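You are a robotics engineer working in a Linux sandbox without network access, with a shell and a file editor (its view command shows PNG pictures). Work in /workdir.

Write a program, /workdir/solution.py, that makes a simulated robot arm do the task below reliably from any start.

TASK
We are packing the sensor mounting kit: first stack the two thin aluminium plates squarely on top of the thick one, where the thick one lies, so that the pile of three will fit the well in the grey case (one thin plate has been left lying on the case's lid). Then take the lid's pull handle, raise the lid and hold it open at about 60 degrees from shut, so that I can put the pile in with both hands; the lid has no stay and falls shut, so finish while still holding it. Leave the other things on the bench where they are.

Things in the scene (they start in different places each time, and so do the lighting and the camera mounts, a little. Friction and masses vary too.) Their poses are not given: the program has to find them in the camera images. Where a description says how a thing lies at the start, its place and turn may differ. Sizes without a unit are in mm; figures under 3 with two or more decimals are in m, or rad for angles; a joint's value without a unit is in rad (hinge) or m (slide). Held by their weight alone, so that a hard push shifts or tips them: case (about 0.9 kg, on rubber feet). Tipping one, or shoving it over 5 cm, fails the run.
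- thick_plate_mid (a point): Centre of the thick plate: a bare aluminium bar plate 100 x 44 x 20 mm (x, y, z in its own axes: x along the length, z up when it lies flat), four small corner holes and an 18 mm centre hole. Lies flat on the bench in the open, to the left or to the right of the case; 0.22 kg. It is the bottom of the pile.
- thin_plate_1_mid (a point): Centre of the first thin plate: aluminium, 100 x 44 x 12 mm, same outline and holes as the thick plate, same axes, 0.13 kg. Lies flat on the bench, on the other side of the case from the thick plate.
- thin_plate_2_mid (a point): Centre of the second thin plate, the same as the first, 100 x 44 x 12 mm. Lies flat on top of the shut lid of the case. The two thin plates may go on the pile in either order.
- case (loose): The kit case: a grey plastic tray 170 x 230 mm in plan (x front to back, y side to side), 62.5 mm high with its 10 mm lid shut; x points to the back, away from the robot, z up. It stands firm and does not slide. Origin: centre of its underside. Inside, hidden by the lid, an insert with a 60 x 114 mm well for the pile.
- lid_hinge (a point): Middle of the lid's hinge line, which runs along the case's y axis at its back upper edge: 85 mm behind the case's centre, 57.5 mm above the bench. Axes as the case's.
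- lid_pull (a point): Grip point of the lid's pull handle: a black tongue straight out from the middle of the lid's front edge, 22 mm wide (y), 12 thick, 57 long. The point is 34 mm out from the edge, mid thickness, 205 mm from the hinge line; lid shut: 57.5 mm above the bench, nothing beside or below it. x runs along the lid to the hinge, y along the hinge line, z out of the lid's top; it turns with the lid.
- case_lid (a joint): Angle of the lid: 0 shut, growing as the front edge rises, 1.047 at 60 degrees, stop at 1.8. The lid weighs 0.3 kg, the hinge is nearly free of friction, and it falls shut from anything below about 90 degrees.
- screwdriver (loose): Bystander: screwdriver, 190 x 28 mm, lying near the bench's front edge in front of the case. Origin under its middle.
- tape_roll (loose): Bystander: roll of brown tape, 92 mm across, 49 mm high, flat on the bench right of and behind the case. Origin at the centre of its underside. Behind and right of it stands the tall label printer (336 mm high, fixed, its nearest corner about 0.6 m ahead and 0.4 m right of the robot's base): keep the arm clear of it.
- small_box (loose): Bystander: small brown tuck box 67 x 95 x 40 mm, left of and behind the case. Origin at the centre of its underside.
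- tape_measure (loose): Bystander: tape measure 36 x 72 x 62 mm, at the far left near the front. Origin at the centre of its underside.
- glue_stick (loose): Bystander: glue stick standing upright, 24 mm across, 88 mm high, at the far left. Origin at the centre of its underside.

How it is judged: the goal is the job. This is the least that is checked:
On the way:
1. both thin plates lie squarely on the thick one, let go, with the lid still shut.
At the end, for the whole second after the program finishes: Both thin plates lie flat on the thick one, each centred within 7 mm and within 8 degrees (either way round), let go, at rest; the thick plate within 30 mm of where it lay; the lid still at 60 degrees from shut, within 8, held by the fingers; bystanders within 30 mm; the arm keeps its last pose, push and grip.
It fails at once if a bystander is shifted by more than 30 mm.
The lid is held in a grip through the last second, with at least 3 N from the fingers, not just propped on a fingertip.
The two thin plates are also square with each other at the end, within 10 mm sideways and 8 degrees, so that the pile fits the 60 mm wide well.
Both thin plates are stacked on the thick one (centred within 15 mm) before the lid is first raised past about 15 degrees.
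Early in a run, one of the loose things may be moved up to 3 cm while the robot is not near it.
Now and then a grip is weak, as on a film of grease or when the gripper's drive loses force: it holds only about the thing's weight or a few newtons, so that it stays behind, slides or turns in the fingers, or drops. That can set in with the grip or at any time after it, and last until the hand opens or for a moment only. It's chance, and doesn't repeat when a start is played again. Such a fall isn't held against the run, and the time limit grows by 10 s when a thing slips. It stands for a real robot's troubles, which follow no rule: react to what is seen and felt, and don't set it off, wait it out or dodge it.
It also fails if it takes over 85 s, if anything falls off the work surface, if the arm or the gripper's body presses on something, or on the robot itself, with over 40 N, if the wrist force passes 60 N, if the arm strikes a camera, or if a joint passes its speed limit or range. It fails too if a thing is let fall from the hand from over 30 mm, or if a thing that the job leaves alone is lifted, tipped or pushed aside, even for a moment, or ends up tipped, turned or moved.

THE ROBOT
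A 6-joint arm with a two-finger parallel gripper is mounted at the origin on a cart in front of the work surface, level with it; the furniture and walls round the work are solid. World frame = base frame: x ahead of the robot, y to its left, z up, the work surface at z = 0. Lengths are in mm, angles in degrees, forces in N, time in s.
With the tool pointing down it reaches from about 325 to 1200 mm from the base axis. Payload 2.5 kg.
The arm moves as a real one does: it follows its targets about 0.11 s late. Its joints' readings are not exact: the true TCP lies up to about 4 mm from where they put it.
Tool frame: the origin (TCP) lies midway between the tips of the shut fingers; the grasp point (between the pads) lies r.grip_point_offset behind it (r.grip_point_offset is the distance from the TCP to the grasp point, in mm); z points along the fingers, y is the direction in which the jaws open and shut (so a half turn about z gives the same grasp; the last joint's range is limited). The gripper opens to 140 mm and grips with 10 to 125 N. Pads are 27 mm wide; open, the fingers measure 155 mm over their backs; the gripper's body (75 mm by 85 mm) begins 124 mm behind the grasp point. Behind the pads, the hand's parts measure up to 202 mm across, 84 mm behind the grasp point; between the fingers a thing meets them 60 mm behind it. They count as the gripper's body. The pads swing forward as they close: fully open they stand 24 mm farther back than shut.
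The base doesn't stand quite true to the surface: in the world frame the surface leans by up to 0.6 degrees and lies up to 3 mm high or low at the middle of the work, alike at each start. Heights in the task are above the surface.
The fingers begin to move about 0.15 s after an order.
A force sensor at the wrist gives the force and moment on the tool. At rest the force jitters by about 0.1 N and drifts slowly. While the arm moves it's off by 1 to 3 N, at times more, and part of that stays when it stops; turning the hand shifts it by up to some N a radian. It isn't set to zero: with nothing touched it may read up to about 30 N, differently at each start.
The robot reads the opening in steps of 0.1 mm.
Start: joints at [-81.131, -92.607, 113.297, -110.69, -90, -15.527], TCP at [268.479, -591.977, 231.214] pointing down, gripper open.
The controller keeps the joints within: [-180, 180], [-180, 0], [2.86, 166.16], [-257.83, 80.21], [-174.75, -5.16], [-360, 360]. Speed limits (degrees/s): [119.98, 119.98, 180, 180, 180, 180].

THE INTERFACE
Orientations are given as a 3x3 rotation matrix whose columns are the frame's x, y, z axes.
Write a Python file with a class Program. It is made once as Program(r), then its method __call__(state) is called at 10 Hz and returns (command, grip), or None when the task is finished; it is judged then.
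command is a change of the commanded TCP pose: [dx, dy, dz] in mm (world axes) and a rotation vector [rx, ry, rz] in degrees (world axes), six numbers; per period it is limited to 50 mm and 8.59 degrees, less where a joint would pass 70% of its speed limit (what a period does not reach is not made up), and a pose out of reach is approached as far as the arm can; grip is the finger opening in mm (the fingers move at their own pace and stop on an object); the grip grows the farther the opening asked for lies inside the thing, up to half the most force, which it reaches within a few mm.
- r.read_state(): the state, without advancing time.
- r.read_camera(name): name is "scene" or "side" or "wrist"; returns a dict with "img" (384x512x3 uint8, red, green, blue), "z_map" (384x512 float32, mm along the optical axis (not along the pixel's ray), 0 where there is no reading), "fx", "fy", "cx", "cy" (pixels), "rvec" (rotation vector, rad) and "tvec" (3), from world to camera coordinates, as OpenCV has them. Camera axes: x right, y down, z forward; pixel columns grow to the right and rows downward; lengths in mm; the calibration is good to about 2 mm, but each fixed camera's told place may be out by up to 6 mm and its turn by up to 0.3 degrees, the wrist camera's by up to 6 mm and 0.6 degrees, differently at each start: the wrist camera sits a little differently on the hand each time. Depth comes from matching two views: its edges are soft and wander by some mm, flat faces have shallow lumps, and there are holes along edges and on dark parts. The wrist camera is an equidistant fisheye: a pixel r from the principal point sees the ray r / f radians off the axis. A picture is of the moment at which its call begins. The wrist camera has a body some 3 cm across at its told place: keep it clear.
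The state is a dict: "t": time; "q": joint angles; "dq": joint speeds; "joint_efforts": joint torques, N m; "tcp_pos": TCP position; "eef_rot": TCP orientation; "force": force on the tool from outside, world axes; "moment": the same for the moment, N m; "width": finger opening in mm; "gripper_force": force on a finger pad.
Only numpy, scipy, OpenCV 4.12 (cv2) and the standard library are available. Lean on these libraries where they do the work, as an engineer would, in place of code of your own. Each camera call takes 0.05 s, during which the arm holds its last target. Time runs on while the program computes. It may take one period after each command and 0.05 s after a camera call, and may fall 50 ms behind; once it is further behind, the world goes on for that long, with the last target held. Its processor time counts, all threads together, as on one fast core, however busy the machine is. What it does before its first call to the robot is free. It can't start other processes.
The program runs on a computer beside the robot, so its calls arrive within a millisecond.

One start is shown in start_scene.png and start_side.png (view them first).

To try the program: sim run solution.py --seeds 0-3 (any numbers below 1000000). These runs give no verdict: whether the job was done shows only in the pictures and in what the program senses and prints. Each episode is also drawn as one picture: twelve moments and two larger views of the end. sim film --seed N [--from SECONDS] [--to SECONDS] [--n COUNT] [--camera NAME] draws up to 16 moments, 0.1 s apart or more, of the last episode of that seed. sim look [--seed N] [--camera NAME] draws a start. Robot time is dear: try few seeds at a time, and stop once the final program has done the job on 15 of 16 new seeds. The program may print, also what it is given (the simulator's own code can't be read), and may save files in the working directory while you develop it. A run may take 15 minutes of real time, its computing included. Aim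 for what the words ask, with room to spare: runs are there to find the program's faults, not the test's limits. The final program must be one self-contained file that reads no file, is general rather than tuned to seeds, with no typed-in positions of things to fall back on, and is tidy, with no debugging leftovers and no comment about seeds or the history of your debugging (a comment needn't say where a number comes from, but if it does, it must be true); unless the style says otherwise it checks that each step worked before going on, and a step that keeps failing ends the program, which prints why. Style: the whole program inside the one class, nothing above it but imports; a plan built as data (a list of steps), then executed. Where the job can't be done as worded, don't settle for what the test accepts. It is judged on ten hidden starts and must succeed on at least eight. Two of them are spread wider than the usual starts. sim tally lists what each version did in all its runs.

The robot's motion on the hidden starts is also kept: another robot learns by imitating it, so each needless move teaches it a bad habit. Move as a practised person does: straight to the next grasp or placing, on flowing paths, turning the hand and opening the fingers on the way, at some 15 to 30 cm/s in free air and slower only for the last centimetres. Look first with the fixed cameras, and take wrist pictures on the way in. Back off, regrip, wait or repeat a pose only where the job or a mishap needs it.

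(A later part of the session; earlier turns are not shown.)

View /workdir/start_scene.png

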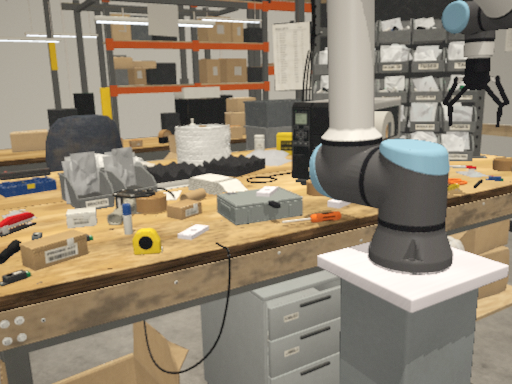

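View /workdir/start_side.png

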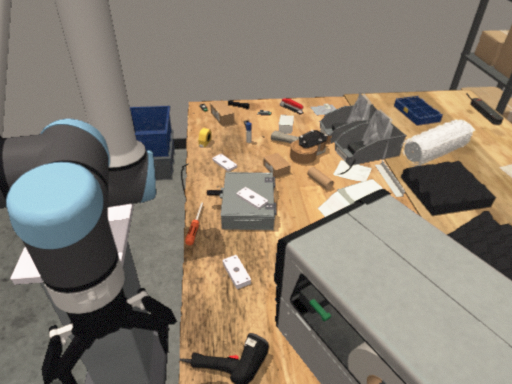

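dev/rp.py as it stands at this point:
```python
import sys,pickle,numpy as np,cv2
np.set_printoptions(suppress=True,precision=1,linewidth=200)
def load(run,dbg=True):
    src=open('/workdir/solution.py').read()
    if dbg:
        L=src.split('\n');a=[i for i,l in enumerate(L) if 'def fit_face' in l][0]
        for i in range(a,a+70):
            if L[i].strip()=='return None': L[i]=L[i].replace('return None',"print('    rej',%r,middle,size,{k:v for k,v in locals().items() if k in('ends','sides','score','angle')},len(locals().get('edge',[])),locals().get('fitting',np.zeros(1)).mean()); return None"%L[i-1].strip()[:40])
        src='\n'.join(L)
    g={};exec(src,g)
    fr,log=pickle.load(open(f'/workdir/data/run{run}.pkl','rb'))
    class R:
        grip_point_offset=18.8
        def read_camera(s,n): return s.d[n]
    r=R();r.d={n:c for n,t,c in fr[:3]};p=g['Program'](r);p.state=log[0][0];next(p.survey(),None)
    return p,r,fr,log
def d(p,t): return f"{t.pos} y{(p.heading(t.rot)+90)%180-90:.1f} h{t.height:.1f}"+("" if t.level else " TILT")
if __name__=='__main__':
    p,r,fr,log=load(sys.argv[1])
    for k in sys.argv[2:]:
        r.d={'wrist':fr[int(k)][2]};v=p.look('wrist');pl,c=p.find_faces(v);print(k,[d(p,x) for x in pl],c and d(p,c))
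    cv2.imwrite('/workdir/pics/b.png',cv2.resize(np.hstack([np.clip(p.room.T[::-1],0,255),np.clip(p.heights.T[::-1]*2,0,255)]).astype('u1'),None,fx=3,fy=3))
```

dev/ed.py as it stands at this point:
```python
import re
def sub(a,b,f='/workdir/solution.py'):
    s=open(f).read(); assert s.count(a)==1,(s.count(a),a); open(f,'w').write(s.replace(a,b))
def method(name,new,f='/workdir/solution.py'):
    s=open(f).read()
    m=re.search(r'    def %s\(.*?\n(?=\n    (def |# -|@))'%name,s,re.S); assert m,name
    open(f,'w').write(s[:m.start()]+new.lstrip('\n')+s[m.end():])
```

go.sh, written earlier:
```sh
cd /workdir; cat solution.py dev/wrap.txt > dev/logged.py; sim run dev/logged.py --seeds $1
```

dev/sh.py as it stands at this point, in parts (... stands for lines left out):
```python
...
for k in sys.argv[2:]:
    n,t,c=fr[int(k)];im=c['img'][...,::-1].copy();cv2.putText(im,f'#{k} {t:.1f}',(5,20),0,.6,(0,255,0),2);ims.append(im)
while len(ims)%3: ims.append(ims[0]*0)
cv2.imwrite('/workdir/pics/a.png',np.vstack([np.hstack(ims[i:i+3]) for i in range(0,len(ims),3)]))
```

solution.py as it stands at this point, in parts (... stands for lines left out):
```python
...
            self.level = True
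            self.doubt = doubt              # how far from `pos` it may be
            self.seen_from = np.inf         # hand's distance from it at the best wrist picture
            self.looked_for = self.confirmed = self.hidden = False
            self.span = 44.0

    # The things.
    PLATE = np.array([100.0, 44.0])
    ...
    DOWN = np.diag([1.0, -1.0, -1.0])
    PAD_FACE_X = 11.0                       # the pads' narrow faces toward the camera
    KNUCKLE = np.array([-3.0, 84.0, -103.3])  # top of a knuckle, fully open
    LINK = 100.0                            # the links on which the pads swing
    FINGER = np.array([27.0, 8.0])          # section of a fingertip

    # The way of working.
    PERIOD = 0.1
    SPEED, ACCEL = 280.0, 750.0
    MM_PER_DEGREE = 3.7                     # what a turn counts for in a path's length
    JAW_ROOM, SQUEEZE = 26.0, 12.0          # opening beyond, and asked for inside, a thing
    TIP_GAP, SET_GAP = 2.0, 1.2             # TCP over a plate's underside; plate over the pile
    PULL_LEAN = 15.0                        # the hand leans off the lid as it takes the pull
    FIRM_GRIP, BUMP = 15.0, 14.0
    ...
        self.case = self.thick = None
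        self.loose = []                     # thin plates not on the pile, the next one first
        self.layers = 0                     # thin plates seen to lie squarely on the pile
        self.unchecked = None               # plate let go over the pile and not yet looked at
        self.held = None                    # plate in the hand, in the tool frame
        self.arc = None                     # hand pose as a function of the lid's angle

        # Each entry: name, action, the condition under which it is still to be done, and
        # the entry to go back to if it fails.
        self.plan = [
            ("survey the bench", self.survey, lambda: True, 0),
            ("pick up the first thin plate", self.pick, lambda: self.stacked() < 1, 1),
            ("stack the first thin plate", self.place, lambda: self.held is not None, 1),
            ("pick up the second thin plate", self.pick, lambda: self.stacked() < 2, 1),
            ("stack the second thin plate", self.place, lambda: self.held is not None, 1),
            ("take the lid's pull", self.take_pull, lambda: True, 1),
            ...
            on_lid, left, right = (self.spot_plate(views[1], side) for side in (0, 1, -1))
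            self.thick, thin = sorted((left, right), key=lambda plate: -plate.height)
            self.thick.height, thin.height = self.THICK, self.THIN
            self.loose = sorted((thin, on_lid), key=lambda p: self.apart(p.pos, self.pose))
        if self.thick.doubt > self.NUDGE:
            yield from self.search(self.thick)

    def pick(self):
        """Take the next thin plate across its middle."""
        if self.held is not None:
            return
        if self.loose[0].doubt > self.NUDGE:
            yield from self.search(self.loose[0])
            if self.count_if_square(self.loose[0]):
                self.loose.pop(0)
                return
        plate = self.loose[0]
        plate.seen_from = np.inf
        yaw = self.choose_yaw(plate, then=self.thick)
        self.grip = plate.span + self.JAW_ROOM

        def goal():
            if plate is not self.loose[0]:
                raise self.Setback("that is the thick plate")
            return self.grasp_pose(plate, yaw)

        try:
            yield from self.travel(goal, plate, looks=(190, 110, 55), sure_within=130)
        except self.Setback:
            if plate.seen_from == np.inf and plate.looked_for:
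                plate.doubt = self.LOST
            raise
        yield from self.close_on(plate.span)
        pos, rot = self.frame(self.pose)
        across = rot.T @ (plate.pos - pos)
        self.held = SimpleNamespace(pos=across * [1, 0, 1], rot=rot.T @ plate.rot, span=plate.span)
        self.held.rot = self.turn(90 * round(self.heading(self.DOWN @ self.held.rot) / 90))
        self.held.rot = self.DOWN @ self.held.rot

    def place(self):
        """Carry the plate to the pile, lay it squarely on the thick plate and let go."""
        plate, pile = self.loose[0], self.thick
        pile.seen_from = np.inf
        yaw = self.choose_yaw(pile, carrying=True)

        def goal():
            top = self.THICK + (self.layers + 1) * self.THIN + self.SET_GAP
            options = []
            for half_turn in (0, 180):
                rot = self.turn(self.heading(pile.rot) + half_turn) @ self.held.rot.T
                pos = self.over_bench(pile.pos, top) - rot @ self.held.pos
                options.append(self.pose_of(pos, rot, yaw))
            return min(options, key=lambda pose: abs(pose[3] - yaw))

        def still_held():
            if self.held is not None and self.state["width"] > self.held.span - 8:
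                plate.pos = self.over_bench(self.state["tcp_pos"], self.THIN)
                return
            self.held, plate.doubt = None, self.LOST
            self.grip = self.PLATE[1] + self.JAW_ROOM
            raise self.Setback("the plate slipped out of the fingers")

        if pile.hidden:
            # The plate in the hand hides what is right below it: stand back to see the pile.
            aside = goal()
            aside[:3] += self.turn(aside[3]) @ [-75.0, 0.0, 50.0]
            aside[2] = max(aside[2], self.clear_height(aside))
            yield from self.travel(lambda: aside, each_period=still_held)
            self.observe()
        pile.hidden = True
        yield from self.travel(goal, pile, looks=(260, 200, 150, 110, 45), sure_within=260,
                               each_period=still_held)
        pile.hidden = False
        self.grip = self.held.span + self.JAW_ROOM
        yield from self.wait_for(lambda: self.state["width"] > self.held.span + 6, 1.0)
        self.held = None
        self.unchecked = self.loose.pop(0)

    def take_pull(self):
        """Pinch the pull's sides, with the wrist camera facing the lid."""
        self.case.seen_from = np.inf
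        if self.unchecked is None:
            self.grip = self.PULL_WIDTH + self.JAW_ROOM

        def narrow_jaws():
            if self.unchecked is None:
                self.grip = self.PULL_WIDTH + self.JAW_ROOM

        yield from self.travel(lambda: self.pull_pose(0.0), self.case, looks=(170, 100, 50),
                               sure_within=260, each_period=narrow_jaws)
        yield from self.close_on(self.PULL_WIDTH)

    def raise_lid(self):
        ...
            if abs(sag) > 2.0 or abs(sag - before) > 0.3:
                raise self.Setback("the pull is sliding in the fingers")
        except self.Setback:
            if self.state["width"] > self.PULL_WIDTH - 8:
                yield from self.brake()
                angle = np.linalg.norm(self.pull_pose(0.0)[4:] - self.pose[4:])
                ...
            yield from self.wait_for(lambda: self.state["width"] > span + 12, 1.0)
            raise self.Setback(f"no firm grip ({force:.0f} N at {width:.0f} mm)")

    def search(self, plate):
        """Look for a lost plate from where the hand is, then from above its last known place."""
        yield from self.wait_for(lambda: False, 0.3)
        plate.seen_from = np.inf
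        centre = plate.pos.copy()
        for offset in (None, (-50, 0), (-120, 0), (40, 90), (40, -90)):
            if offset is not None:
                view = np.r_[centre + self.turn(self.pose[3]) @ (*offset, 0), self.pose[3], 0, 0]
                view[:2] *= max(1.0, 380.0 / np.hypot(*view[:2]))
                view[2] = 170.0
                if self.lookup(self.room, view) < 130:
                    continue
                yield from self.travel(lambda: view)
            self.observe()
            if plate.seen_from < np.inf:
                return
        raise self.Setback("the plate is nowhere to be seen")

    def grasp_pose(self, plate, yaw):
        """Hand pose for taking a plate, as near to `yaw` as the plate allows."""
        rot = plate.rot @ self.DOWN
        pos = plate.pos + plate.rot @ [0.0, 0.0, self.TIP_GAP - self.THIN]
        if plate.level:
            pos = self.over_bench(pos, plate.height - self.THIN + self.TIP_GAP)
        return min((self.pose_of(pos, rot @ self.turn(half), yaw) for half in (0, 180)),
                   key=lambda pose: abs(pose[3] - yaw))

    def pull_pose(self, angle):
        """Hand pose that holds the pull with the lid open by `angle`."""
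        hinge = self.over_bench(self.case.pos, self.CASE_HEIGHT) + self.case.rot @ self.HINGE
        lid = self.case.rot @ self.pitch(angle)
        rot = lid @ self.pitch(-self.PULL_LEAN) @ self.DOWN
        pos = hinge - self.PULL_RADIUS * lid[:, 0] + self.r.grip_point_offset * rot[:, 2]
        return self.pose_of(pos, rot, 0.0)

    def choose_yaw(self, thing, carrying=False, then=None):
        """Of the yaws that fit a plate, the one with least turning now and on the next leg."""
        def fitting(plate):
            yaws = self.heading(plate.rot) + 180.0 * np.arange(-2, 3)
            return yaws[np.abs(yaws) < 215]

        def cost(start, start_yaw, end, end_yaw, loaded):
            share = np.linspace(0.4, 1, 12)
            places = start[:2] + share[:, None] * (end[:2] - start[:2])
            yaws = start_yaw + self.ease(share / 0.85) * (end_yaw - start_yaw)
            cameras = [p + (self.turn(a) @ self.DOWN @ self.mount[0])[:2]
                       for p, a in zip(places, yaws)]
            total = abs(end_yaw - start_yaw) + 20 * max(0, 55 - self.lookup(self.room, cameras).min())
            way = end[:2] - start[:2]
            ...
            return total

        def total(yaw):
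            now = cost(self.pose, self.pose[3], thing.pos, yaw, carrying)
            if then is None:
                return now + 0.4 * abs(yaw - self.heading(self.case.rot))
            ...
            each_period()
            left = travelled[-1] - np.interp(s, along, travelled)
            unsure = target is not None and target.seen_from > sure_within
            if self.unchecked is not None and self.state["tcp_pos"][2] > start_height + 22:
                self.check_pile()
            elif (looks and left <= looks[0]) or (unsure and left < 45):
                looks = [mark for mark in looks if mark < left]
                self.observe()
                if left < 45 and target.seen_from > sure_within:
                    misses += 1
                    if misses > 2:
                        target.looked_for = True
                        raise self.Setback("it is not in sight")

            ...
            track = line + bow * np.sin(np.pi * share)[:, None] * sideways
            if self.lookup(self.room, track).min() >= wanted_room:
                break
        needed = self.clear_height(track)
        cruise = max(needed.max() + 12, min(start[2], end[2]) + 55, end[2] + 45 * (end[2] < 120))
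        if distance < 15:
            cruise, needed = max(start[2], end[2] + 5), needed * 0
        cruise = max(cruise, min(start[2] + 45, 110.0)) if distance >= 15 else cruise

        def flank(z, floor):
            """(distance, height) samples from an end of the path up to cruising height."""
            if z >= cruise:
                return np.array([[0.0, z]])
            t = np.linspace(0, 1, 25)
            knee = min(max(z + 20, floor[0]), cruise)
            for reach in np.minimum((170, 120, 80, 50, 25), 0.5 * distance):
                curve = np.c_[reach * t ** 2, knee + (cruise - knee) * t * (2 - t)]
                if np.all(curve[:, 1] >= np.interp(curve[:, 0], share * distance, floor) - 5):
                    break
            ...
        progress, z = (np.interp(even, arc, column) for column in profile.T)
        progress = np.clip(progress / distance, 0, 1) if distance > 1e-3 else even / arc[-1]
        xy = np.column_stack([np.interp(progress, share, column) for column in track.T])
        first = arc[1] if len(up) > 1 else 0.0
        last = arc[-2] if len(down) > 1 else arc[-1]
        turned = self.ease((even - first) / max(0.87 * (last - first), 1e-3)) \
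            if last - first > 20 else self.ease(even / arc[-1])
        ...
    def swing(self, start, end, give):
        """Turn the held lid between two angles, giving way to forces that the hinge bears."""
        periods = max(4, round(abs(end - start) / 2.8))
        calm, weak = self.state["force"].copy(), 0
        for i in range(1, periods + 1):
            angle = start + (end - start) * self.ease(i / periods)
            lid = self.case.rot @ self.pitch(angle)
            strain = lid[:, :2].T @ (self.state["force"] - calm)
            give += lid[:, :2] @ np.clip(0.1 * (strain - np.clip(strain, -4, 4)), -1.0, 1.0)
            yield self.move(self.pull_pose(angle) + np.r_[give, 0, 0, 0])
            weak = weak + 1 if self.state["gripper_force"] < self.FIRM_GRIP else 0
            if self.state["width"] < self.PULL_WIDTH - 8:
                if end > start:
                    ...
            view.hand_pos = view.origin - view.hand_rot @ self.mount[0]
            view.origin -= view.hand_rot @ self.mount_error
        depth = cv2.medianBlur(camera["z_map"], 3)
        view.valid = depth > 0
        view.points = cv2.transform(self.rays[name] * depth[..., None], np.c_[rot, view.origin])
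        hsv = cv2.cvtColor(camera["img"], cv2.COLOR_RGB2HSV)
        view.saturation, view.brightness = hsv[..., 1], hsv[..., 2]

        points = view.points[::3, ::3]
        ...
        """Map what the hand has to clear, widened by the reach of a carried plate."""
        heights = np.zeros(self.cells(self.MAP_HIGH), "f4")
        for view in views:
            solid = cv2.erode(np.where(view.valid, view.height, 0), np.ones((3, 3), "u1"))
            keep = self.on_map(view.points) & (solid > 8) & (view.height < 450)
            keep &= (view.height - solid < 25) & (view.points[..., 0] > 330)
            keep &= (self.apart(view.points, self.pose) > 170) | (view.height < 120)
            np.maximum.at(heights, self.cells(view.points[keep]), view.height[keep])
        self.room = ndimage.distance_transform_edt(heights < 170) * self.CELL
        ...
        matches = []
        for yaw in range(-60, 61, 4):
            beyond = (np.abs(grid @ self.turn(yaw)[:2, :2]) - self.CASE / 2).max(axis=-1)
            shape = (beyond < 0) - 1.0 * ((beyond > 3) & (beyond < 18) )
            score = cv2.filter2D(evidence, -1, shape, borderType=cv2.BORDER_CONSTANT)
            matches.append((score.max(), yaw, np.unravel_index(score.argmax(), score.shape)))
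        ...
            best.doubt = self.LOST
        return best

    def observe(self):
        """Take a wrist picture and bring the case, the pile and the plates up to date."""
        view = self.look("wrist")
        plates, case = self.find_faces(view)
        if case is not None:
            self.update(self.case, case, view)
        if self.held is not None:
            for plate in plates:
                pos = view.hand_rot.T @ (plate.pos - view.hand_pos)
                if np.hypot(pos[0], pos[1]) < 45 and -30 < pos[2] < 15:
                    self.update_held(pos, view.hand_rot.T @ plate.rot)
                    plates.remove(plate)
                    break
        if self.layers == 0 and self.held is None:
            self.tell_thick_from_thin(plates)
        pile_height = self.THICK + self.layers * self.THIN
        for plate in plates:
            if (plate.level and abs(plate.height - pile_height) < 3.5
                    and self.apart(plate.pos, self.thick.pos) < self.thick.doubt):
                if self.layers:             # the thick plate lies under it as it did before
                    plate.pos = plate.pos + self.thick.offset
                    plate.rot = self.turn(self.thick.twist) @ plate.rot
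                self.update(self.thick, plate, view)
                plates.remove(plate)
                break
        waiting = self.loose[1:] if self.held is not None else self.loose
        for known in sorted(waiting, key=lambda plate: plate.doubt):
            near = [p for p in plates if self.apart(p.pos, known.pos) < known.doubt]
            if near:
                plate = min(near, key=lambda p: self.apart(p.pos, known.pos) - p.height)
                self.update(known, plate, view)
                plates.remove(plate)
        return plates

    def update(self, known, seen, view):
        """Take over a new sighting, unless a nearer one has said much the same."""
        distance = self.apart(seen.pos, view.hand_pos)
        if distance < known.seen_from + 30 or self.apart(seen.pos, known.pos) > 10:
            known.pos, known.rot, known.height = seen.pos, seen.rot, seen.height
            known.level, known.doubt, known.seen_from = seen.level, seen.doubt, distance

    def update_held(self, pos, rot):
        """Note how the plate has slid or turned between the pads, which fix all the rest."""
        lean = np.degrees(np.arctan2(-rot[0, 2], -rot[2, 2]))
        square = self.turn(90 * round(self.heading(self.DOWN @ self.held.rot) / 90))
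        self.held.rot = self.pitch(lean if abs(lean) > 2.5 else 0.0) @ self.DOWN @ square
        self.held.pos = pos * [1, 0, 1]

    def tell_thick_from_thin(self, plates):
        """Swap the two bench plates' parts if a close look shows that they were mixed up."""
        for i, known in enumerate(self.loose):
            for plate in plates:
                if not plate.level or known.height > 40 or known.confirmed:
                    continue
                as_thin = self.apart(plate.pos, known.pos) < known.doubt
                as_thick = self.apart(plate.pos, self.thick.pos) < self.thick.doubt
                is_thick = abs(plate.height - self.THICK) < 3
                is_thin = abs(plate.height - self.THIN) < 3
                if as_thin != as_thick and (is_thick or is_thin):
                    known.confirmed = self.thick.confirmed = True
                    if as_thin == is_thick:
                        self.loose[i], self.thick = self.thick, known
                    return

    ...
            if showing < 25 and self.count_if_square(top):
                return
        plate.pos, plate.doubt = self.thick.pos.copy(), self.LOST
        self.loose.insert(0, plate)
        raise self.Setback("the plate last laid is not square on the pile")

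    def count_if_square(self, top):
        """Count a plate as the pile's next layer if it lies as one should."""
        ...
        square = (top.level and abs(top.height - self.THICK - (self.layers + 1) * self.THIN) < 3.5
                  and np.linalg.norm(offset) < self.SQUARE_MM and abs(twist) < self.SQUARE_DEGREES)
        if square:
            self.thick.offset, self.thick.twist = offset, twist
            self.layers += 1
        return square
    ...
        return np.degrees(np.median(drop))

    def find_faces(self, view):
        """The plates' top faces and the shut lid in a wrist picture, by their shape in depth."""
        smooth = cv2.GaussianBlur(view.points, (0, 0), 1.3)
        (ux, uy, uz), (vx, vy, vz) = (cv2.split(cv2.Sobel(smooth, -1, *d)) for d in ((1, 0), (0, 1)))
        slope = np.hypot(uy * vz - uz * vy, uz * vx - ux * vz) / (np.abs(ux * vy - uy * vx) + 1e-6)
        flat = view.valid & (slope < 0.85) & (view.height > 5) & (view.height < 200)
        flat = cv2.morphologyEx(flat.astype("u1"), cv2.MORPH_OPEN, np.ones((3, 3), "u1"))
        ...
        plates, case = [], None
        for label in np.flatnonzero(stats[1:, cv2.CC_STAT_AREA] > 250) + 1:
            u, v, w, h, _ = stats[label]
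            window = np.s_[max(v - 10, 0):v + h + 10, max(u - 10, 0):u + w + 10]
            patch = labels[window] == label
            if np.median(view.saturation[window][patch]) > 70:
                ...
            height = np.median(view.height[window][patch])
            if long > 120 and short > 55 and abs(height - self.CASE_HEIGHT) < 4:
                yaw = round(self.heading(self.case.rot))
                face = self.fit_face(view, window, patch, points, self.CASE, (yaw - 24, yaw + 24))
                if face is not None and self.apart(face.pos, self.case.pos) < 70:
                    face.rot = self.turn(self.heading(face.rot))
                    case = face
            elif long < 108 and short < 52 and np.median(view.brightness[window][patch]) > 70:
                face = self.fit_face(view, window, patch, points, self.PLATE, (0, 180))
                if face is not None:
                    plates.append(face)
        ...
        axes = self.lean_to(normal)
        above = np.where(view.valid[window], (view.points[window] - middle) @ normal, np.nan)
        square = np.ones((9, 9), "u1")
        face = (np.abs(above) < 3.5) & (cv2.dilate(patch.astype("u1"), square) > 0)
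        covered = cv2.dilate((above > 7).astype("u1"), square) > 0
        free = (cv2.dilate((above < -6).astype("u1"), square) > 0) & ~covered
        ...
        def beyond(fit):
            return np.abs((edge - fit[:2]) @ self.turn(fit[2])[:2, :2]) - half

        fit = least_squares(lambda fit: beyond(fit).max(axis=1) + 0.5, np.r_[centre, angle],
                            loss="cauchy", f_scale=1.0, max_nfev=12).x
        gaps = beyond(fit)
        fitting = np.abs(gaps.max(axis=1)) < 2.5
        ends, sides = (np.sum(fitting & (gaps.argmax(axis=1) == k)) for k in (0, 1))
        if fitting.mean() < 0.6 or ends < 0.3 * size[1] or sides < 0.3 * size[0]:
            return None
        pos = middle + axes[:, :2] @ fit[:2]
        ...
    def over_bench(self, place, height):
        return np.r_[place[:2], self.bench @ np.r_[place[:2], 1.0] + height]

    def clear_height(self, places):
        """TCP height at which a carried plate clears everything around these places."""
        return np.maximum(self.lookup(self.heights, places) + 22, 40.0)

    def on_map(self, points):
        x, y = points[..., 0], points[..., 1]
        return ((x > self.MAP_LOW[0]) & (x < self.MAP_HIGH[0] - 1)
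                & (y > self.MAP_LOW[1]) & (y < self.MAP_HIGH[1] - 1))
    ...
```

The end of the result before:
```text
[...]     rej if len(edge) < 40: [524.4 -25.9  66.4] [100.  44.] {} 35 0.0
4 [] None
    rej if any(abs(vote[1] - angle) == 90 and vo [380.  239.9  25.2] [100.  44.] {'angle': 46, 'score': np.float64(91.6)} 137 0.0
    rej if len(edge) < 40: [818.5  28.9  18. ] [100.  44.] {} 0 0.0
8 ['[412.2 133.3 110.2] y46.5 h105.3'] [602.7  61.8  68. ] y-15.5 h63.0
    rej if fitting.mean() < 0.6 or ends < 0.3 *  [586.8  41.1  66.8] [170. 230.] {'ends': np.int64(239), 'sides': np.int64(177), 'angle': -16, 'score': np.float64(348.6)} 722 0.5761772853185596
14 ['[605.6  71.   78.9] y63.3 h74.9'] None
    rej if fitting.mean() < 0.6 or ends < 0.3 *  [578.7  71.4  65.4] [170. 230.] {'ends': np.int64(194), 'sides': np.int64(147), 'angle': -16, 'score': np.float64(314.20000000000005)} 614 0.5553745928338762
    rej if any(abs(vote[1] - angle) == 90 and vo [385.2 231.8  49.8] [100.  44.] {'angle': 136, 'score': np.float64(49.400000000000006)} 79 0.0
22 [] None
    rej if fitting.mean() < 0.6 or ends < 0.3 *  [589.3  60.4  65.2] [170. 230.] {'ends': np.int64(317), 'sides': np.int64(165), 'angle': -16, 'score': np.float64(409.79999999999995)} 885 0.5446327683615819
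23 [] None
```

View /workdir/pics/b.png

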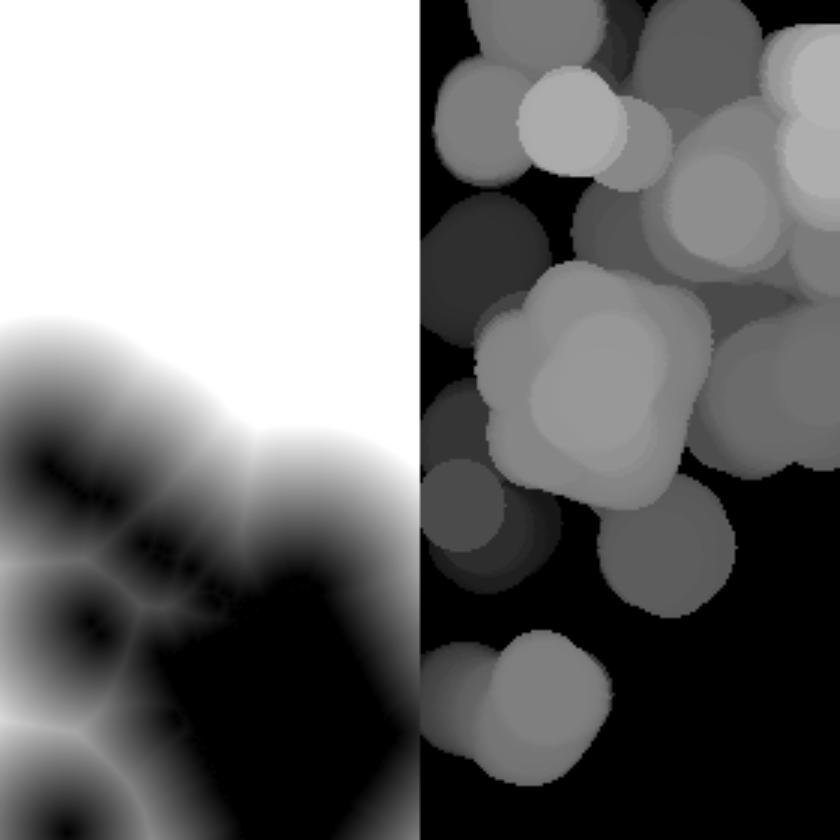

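```bash
cd /workdir; cat > dev/o3.py <<'E'
import rp,numpy as np,cv2,sys
p,r,fr,log=rp.load(sys.argv[1],False)
src=open('/workdir/solution.py').read().replace("        gaps = beyond(fit)\n","        gaps = beyond(fit); OUT.append(((edge - fit[:2]) @ self.turn(fit[2])[:2, :2],size))\n")
g={'OUT':[]};exec(src,g);p.__class__=g['Program']
for k in sys.argv[2:]:
    r.d={'wrist':fr[int(k)][2]};p.find_faces(p.look('wrist'))
ims=[]
for e,s in g['OUT'][:12]:
    im=np.full((450,450,3),255,'u1');k=3.8 if s[0]<150 else 1.6
    cv2.rectangle(im,tuple((225-s/2*k).astype(int)),tuple((225+s/2*k).astype(int)),(0,0,255))
    for q in e: cv2.circle(im,tuple(np.round(225+q*k).astype(int)),1,(0,0,0),-1)
    ims.append(im)
while len(ims)%4: ims.append(ims[0]*0)
cv2.imwrite('/workdir/pics/a.png',np.vstack([np.hstack(ims[i:i+4]) for i in range(0,len(ims),4)]))
E
cd dev; python3 o3.py 1 4 5 14 21 22 23 20
```

View /workdir/pics/a.png

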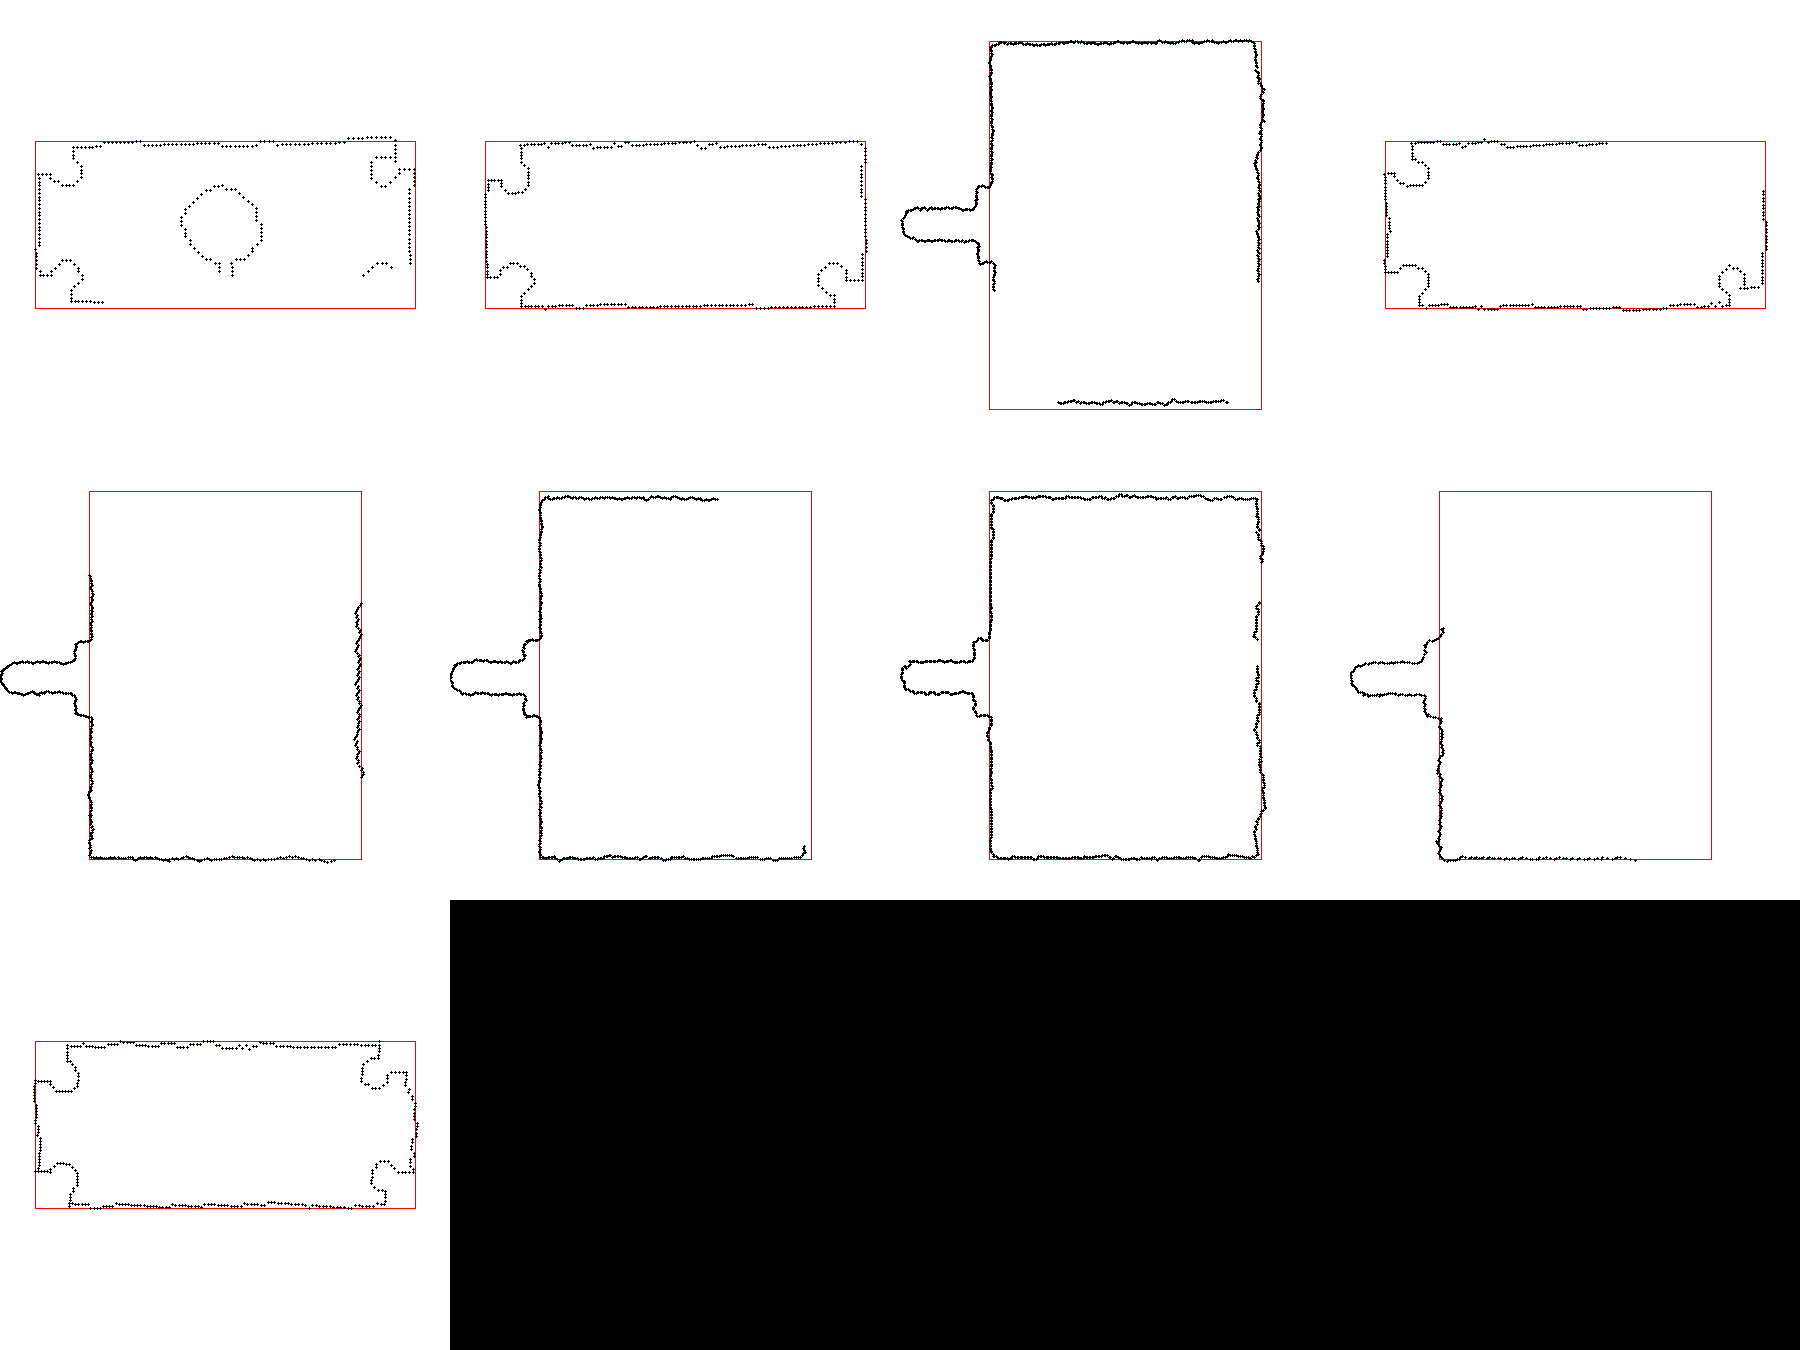

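```bash
cd /workdir; cat > dev/e3.py <<'E'
from ed import *
sub('''            self.looked_for = self.confirmed = self.hidden = False
            self.span = 44.0
''','''            self.grasp = Program.GRASPS[0]
''')
sub('''    LINK = 100.0                            # the links on which the pads swing
    FINGER = np.array([27.0, 8.0])          # section of a fingertip
''','''    FINGER = np.array([27.0, 8.0])          # section of a fingertip
    SLIM_LENGTH, LINKAGE = 70.0, 35.0       # behind this length the linkage stands out this far
''')
sub("MM_PER_DEGREE = 3.7 ","MM_PER_DEGREE = 3.4 ")
sub('''    TRIES = 5
''','''    TRIES = 5

    # Ways to take a plate, best first: the hand's turn from the plate's axis, the span between
    # the pads, the opening on the way down, the shift along the plate, and a raise of the tips.
    GRASPS = [SimpleNamespace(turn=turn, span=span, opening=span + room, shift=shift, lift=lift)
              for lift in (0.0, 3.0)
              for turn, span, shifts in ((0, 44.0, (0, 15, -15, 30, -30)), (90, 100.0, (0,)))
              for shift in shifts for room in (26.0, 12.0)]
''')
sub("        self.arc = None                     # hand pose as a function of the lid's angle\n",
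"        self.unconfirmed = None             # bench plate taken for thin on a far view alone\n        self.free_force = None              # wrist force just before the last grasp\n")
sub("            self.loose = sorted(","            self.unconfirmed = thin\n            self.loose = sorted(")
sub('''("pick up the first thin plate", self.pick, lambda: self.stacked() < 1, 1)''','''("pick up the first thin plate", self.pick, lambda: self.taken() < 1, 1)''')
sub('''self.pick, lambda: self.stacked() < 2, 1)''','''self.pick, lambda: self.taken() < 2, 1)''')
method('stacked','''
    def taken(self):
        """How many thin plates are on the pile or in the hand."""
        return self.layers + (self.unchecked is not None) + (self.held is not None)
''')
method('pick','''
    def pick(self):
        """Take the next thin plate, across its middle if there is room for the fingers."""
        if self.loose[0].doubt > self.NUDGE:
            yield from self.search(self.loose[0])
            if self.count_if_square(self.loose[0]):
                self.loose.pop(0)
                if self.loose:
                    raise self.Setback("it has dropped into place, so the other one is next")
                return
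        plate = self.loose[0]
        plate.seen_from = np.inf
        yaw = self.choose_yaw(plate, plate.grasp.turn, then=self.thick)

        def open_jaws():
            if plate is not self.loose[0]:
                raise self.Setback("that is the thick plate")
            if self.unchecked is None:
                self.grip = plate.grasp.opening

        yield from self.travel(lambda: self.grasp_pose(plate, yaw), plate, looks=(190, 110, 55),
                               sure_within=130, each_period=open_jaws)
        grasp = plate.grasp
        yield from self.close_on(grasp.span, grasp.opening)
        pos, rot = self.frame(self.pose)
        self.held = SimpleNamespace(pos=rot.T @ (plate.pos - pos), grasp=grasp,
                                    rot=self.DOWN @ self.turn(grasp.turn))
''')
method('place','''
    def place(self):
        """Carry the plate to the pile, lay it squarely on the thick plate and let go."""
        plate, pile, held = self.loose[0], self.thick, self.held
        yaw = self.choose_yaw(pile, held.grasp.turn)

        def goal():
            top = self.THICK + (self.layers + 1) * self.THIN + self.SET_GAP
            options = []
            for half_turn in (0, 180):
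                rot = self.turn(self.heading(pile.rot) + half_turn) @ held.rot.T
                pos = self.over_bench(pile.pos, top) - rot @ held.pos
                options.append(self.pose_of(pos, rot, yaw))
            return min(options, key=lambda pose: abs(pose[3] - yaw))

        def still_held():
            if pile is not self.thick:
                raise self.Setback("the thick plate is the other one")
            if self.state["width"] < held.grasp.span - self.EMPTY:
                self.held, self.grip = None, held.grasp.opening
                plate.pos, plate.doubt = self.state["tcp_pos"].copy(), self.LOST
                raise self.Setback("the plate slipped out of the fingers")

        if self.apart(self.pose, pile.pos) > 120:
            pile.seen_from = np.inf
        elif pile.seen_from == np.inf:
            # The plate in the hand hides what is right below it: stand back to see the pile.
            aside = goal()
            aside[:3] += self.turn(aside[3]) @ [-75.0, 0.0, 50.0]
            aside[2] = max(aside[2], self.clear_height(aside))
            yield from self.travel(lambda: aside, each_period=still_held)
            self.observe()
        yield from self.travel(goal, pile, looks=(240, 170, 115, 45, 15), sure_within=260,
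                               each_period=still_held)
        self.grip = held.grasp.span + self.JAW_ROOM
        yield from self.wait_for(lambda: self.state["width"] > held.grasp.span + 4, 1.0)
        self.held, self.unchecked = None, self.loose.pop(0)
''')
sub('''        if self.unchecked is None:
            self.grip = self.PULL_WIDTH + self.JAW_ROOM

        def narrow''','''
        def narrow''')
sub("self.close_on(self.PULL_WIDTH)","self.close_on(self.PULL_WIDTH, self.PULL_WIDTH + self.JAW_ROOM)")
s=open('/workdir/solution.py').read().replace("self.PULL_WIDTH - 8","self.PULL_WIDTH - self.EMPTY");open('/workdir/solution.py','w').write(s)
sub("    TIP_GAP, SET_GAP","    EMPTY = 8.0                             # this far inside a thing, the pads have lost it\n    TIP_GAP, SET_GAP")
method('close_on','''
    def close_on(self, span, opening):
        """Shut the fingers on something `span` wide; open them again unless it is held firmly."""
        self.grip = span - self.SQUEEZE
        yield self.move(self.pose)
        self.free_force = self.state["force"].copy()
        yield from self.wait_for(lambda: self.state["gripper_force"] > 2 * self.FIRM_GRIP, 0.7)
        width, force = self.state["width"], self.state["gripper_force"]
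        if not -self.EMPTY < width - span < 4 or force < self.FIRM_GRIP:
            self.grip = opening
            yield from self.wait_for(lambda: self.state["width"] > opening - 3, 1.0)
            raise self.Setback(f"no firm grip ({force:.0f} N at {width:.0f} mm)")
''')
method('search','''
    def search(self, plate):
        """Look for a lost plate from where the hand is, then from around its last known place."""
        plate.seen_from = np.inf
        centre = plate.pos.copy()
        if self.unchecked is None and self.apart(self.pose, centre) < self.LOST:
            yield from self.wait_for(lambda: False, 0.3)
            self.observe()
        for offset in ((-40, 0), (-140, 0), (40, 110), (40, -110)):
            if plate.seen_from < np.inf:
                return
            view = np.r_[centre + self.turn(self.pose[3]) @ (*offset, 0), self.pose[3], 0, 0]
            view[:2] *= max(1.0, 380.0 / np.hypot(*view[:2]))
            view[2] = 160.0
            if self.lookup(self.room, view) > 120:
                yield from self.travel(lambda: view)
                self.observe()
        if plate.seen_from == np.inf:
            raise self.Setback("the plate is nowhere to be seen")
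''')
method('grasp_pose','''
    def grasp_pose(self, plate, yaw):
        """Hand pose for taking a plate, as near to `yaw` as the plate allows."""
        grasp = plate.grasp
        top = self.over_bench(plate.pos, plate.height)
        pos = top + plate.rot @ [grasp.shift, 0.0, self.TIP_GAP + grasp.lift - self.THIN]
        options = (self.pose_of(pos, plate.rot @ self.turn(grasp.turn + half) @ self.DOWN, yaw)
                   for half in (0, 180))
        return min(options, key=lambda pose: abs(pose[3] - yaw))

    def choose_grasp(self, plate, view):
        """The best way to take a plate that leaves the fingers clear of its neighbours."""
        points = view.points[view.solid & (self.apart(view.points, plate.pos) < 120)]
        tool = (points - view.hand_pos) @ view.hand_rot
        hand = (np.abs(tool[:, 0]) < 45) & (tool[:, 2] < 6)
        hand &= np.abs(tool[:, 1]) < self.state["width"] / 2 + 15 - np.minimum(tool[:, 2], 0)
        local = (points[~hand] - plate.pos) @ plate.rot
        own = np.all(np.abs(local) < (*(self.PLATE / 2 + 3), self.THIN), axis=1)
        local = local[~own & (local[:, 2] > self.TIP_GAP + 2.5 - self.THIN) & (local[:, 2] < 100)]

        def in_the_way(grasp):
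            x, y, z = ((local - (grasp.shift, 0, grasp.lift)) @ self.turn(grasp.turn)).T
            z = z + self.THIN - self.TIP_GAP
            back = np.where(z < self.SLIM_LENGTH, self.FINGER[1], self.LINKAGE)
            return np.sum((z > 2.5) & (np.abs(x) < self.FINGER[0] / 2 + 3)
                          & (np.abs(y) < grasp.opening / 2 + back + 3)) // 12

        return min([plate.grasp] + self.GRASPS, key=in_the_way)
''')
sub("hinge = self.over_bench(self.case.pos, self.CASE_HEIGHT) + self.case.rot","hinge = self.case.pos + self.case.rot")
sub("def choose_yaw(self, thing, carrying=False, then=None):","def choose_yaw(self, thing, turn, then=None):")
sub("yaws = self.heading(plate.rot) + 180.0","yaws = self.heading(plate.rot) + turn + 180.0")
sub("yaw, carrying)","yaw, self.held is not None)")
sub('''            if self.unchecked is not None and self.state["tcp_pos"][2] > start_height + 22:
                self.check_pile()
''','''            if self.unchecked is not None:
                if self.state["tcp_pos"][2] > start_height + 22 or left < 45:
                    self.check_pile()
''')
sub("target.looked_for = True","target.doubt = self.LOST")
sub('''        cruise = max(needed.max() + 12, min(start[2], end[2]) + 55, end[2] + 45 * (end[2] < 120))
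        if distance < 15:
            cruise, needed = max(start[2], end[2] + 5), needed * 0
        cruise = max(cruise, min(start[2] + 45, 110.0)) if distance >= 15 else cruise
''','''        cruise = max(needed.max() + 15, min(start[2], end[2]) + 45)
        if distance < 10:
            cruise, needed = max(start[2], end[2]), np.zeros_like(needed)
''')
sub('''            if z >= cruise:
                return np.array([[0.0, z]])
            t = np.linspace(0, 1, 25)
''','''            t = np.linspace(0, 1, 25)
            if z >= cruise:
                return np.c_[max(0.5 * distance, distance - 170) * t, z + (cruise - z) * t * (2 - t)]
''')
sub("np.minimum((170, 120, 80, 50, 25), 0.5 * distance)","np.minimum((170, 120, 80, 50, 25), 0.5 * distance)")
sub("first = arc[1] if len(up) > 1 else 0.0","first = arc[1] if start[2] < cruise else 0.0")
sub("last = arc[-2] if len(down) > 1 else arc[-1]","last = arc[-2] if end[2] < cruise else arc[-1]")
sub('''        calm, weak = self.state["force"].copy(), 0
''','''        weak = 0
''')
sub('''(self.state["force"] - calm)
            give += lid[:, :2] @ np.clip(0.1 * (strain - np.clip(strain, -4, 4)), -1.0, 1.0)''','''(self.state["force"] - self.free_force)
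            give += lid[:, :2] @ np.clip(0.06 * (strain - np.clip(strain, -5, 5)), -0.6, 0.6)''')
sub('''        view.valid = depth > 0
''','''        view.valid = depth > 0
        jump = cv2.morphologyEx(depth, cv2.MORPH_GRADIENT, np.ones((3, 3), "u1"))
        view.solid = view.valid & (jump < 0.03 * depth)     # not a stray reading at an edge
''')
sub('''            solid = cv2.erode(np.where(view.valid, view.height, 0), np.ones((3, 3), "u1"))
            keep = self.on_map(view.points) & (solid > 8) & (view.height < 450)
            keep &= (view.height - solid < 25) & (view.points[..., 0] > 330)
''','''            keep = view.solid & self.on_map(view.points) & (view.height > 8) & (view.height < 450)
''')
sub("keep &= (self.apart(view.points, self.pose) > 170) | (view.height < 120)",
'''robot = (self.apart(view.points, self.pose) < 170) | (view.points[..., 0] < 340)
            keep &= ~robot | (view.height < 120)''')
sub("(beyond < 18) )","(beyond < 18))")
method('observe','''
    def observe(self):
        """Take a wrist picture and bring the case, the pile and the plates up to date."""
        view = self.look("wrist")
        plates, case = self.find_faces(view)
        if case is not None:
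            self.update(self.case, case, view)
        if self.held is not None:
            plates = [plate for plate in plates if not self.update_held(plate, view)]
        self.tell_thick_from_thin(plates)

        pile_height = self.THICK + self.layers * self.THIN
        tops = [p for p in plates if p.level and abs(p.height - pile_height) < 3.5]
        top = self.nearest(tops, self.thick)
        if top is not None:
            plates.remove(top)
            top.pos, top.rot = top.pos + self.pile_offset, self.turn(self.pile_twist) @ top.rot
            self.update(self.thick, top, view)

        waiting = self.loose if self.held is None else self.loose[1:]
        for known in sorted(waiting, key=lambda plate: plate.doubt):
            plate = self.nearest(plates, known)
            if plate is not None:
                plates.remove(plate)
                if self.update(known, plate, view) and known is self.loose[0]:
                    known.grasp = self.choose_grasp(known, view)

    def nearest(self, sightings, known):
        near = [seen for seen in sightings if self.apart(seen.pos, known.pos) < known.doubt]
        return min(near, key=lambda seen: self.apart(seen.pos, known.pos), default=None)
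''')
method('update','''
    def update(self, known, seen, view):
        """Take over a new sighting, unless a nearer one has said much the same."""
        distance = self.apart(seen.pos, view.hand_pos)
        if distance > known.seen_from + 30 and self.apart(seen.pos, known.pos) < 10:
            return False
        if known.doubt > self.NUDGE:
            known.grasp = seen.grasp
        known.rot = seen.rot @ self.turn(180 * (seen.rot[:, 0] @ known.rot[:, 0] < 0))
        known.pos, known.height, known.level = seen.pos, seen.height, seen.level
        known.doubt, known.seen_from = self.NUDGE, distance
        return True
''')
method('update_held','''
    def update_held(self, plate, view):
        """If this is the plate in the hand, note how it has slid or turned between the pads."""
        pos, normal = view.hand_rot.T @ (plate.pos - view.hand_pos), view.hand_rot.T @ plate.rot[:, 2]
        if abs(pos[0]) > 50 or abs(pos[1]) > 8 or not -35 < pos[2] < 6:
            return False
        lean = np.degrees(np.arctan2(-normal[0], -normal[2]))
        lean *= abs(lean) > 3.0
        self.held.rot = self.pitch(lean) @ self.DOWN @ self.turn(self.held.grasp.turn)
        self.held.pos = pos * [1, 0, 1]
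        return True
''')
method('tell_thick_from_thin','''
    def tell_thick_from_thin(self, plates):
        """Swap the two bench plates' parts if a close look shows that they were mixed up."""
        thin = self.unconfirmed
        if thin is None:
            return
        for known, other_height in ((thin, self.THICK), (self.thick, self.THIN)):
            plate = self.nearest([p for p in plates if p.level and p.height < 24], known)
            if plate is not None and abs(plate.height - other_height) < 3:
                self.loose[self.loose.index(thin)], self.thick = self.thick, thin
            if plate is not None:
                self.unconfirmed = None
                return
''')
sub("self.thick.offset, self.thick.twist = offset, twist","self.pile_offset, self.pile_twist = offset, twist")
sub("        self.unchecked = None               #","        self.pile_offset, self.pile_twist = np.zeros(3), 0.0    # from the top plate to the thick\n        self.unchecked = None               #")
sub("        self.loose.insert(0, plate)\n","        self.loose.insert(0, plate)\n        self.thick.seen_from = np.inf\n")
sub("points, self.CASE, (yaw - 24, yaw + 24))","points, self.CASE - 3.6,\n                                     (yaw - 24, yaw + 24))")
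sub("points, self.PLATE, (0, 180))","points, self.PLATE - 1.6, (0, 180))")
sub('''"""The plates' top faces and the shut lid in a wrist picture, by their shape in depth."""''','''"""The plates' top faces and the shut lid in a wrist picture, by their shape in depth.

        Soft and rounded edges make the faces look a little smaller than they are.
        """''')
sub("beyond(fit).max(axis=1) + 0.5","beyond(fit).max(axis=1)")
sub('''(cv2.dilate(patch.astype("u1"), square) > 0)''','''(cv2.dilate(patch.astype("u1"), square, iterations=2) > 0)''')
sub("max(v - 10, 0):v + h + 10, max(u - 10, 0):u + w + 10","max(v - 14, 0):v + h + 14, max(u - 14, 0):u + w + 14")
sub("fitting.mean() < 0.6","fitting.mean() < 0.5")
method('clear_height','''
    def clear_height(self, places):
        """TCP height at which a carried plate clears everything around these places."""
        pile = (self.apart(places, self.thick.pos) < 110) * (self.THICK + self.THIN * self.layers)
        return np.maximum(np.maximum(self.lookup(self.heights, places), pile) + 22, 40.0)
''')
E
cd dev; python3 e3.py; cd ..; python3 - <<'E'
s=open('dev/wrap.txt').read()
s=s.replace("""    def update_held(s,pos,rot):
        super().update_held(pos,rot); s.note('   held %s n %s'%(pos,(rot[:,2]*57.3)[:2]))
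""","""    def update_held(s,p,v):
        k=super().update_held(p,v)
        if k: s.note('   held %s n %s'%(v.hand_rot.T@(p.pos-v.hand_pos),(s.held.rot[:,2]*57.3)[:2]))
        return k
    def choose_grasp(s,p,v):
        g=super().choose_grasp(p,v)
        if g is not s.GRASPS[0]: print('%.1f'%s.state['t'],g)
        return g
""")
open('dev/wrap.txt','w').write(s)
E
python3 dev/rp.py 1 4 8 14 22 23; sh dev/go.sh 1-4
```

View /workdir/pics/b.png

```text
    rej if len(edge) < 40: [524.4 -25.9  66.4] [98.4 42.4] {} 35 0.0
4 ['[ 440.3 -174.7   14.7] y37.1 h12.0'] None
    rej if len(edge) < 40: [818.5  28.9  18. ] [98.4 42.4] {} 0 0.0
8 ['[412.2 133.2 110.2] y46.2 h105.3', '[400.8 255.4  25.4] y47.5 h20.0'] [602.3  59.8  68. ] y-16.5 h63.0
14 ['[605.5  70.9  78.9] y63.5 h74.9'] [603.8  58.2  66.9] y-16.1 h63.0
    rej if fitting.mean() < 0.5 or ends < 0.3 *  [385.2 231.8  49.8] [98.4 42.4] {'ends': np.int64(41), 'sides': np.int64(23), 'angle': 136, 'score': np.float64(64.8)} 70 0.9142857142857143
22 [] [599.6  59.3  65.1] y-16.3 h63.0
23 [] [599.6  58.5  65.1] y-16.3 h63.0
seed 1: ran (21.17 s, 0.12 s of it while the program computed)
  peaks (forces smoothed over 0.04 s; joint_speed as a share of its limit): {'wrist_N': 16.05, 'joint_speed': 0.57}
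  printed:
    square True off [-0.4  0.4] tw 0.4 h 32.1
    square True off [-0.9  0.6] tw 0.0 h 44.2
    19.7 s: the plates are stacked and the lid is held open.
    log 2 sag -1.16 grip 62 lag 0.6
seed 2: ran (29.82 s, 0.12 s of it while the program computed)
  peaks (forces smoothed over 0.04 s; joint_speed as a share of its limit): {'wrist_N': 15.01, 'joint_speed': 0.56}
  printed:
    square False off [ -2.7 -18.6] tw -0.2 h 24.8
    11.1 s: could not pick up the second thin plate: the plate last laid is not square on the pile
    square False off [  9.6 -50.7] tw 90.0 h 24.7
    square True off [ 0.2 -0.6] tw -0.3 h 31.9
    square True off [-0.1  0.4] tw -0.3 h 43.9
    28.3 s: the plates are stacked and the lid is held open.
    log 5 sag -0.93 grip 62 lag 0.6
seed 3: ran (21.92 s, 0.07 s of it while the program computed)
  peaks (forces smoothed over 0.04 s; joint_speed as a share of its limit): {'wrist_N': 14.96, 'joint_speed': 0.59}
  printed:
    square True off [-0.1  0. ] tw -0.4 h 32.1
    square True off [-0.5 -0.2] tw 1.4 h 44.1
    20.4 s: the plates are stacked and the lid is held open.
    log 3 sag -0.74 grip 62 lag 0.6
seed 4: ran (21.47 s, 0.12 s of it while the program computed)
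  peaks (forces smoothed over 0.04 s; joint_speed as a share of its limit): {'wrist_N': 15.81, 'joint_speed': 0.44}
  printed:
    square True off [0.  0.2] tw 0.2 h 32.1
    square True off [0.2 0.1] tw 0.9 h 44.1
    20.0 s: the plates are stacked and the lid is held open.
    log 4 sag -0.91 grip 62 lag 0.7
seed 1 drawn, picture: /workdir/pics/film_15_1.png
seed 2 drawn, picture: /workdir/pics/film_15_2.png
seed 3 drawn, picture: /workdir/pics/film_15_3.png
seed 4 drawn, picture: /workdir/pics/film_15_4.png
4 run
```

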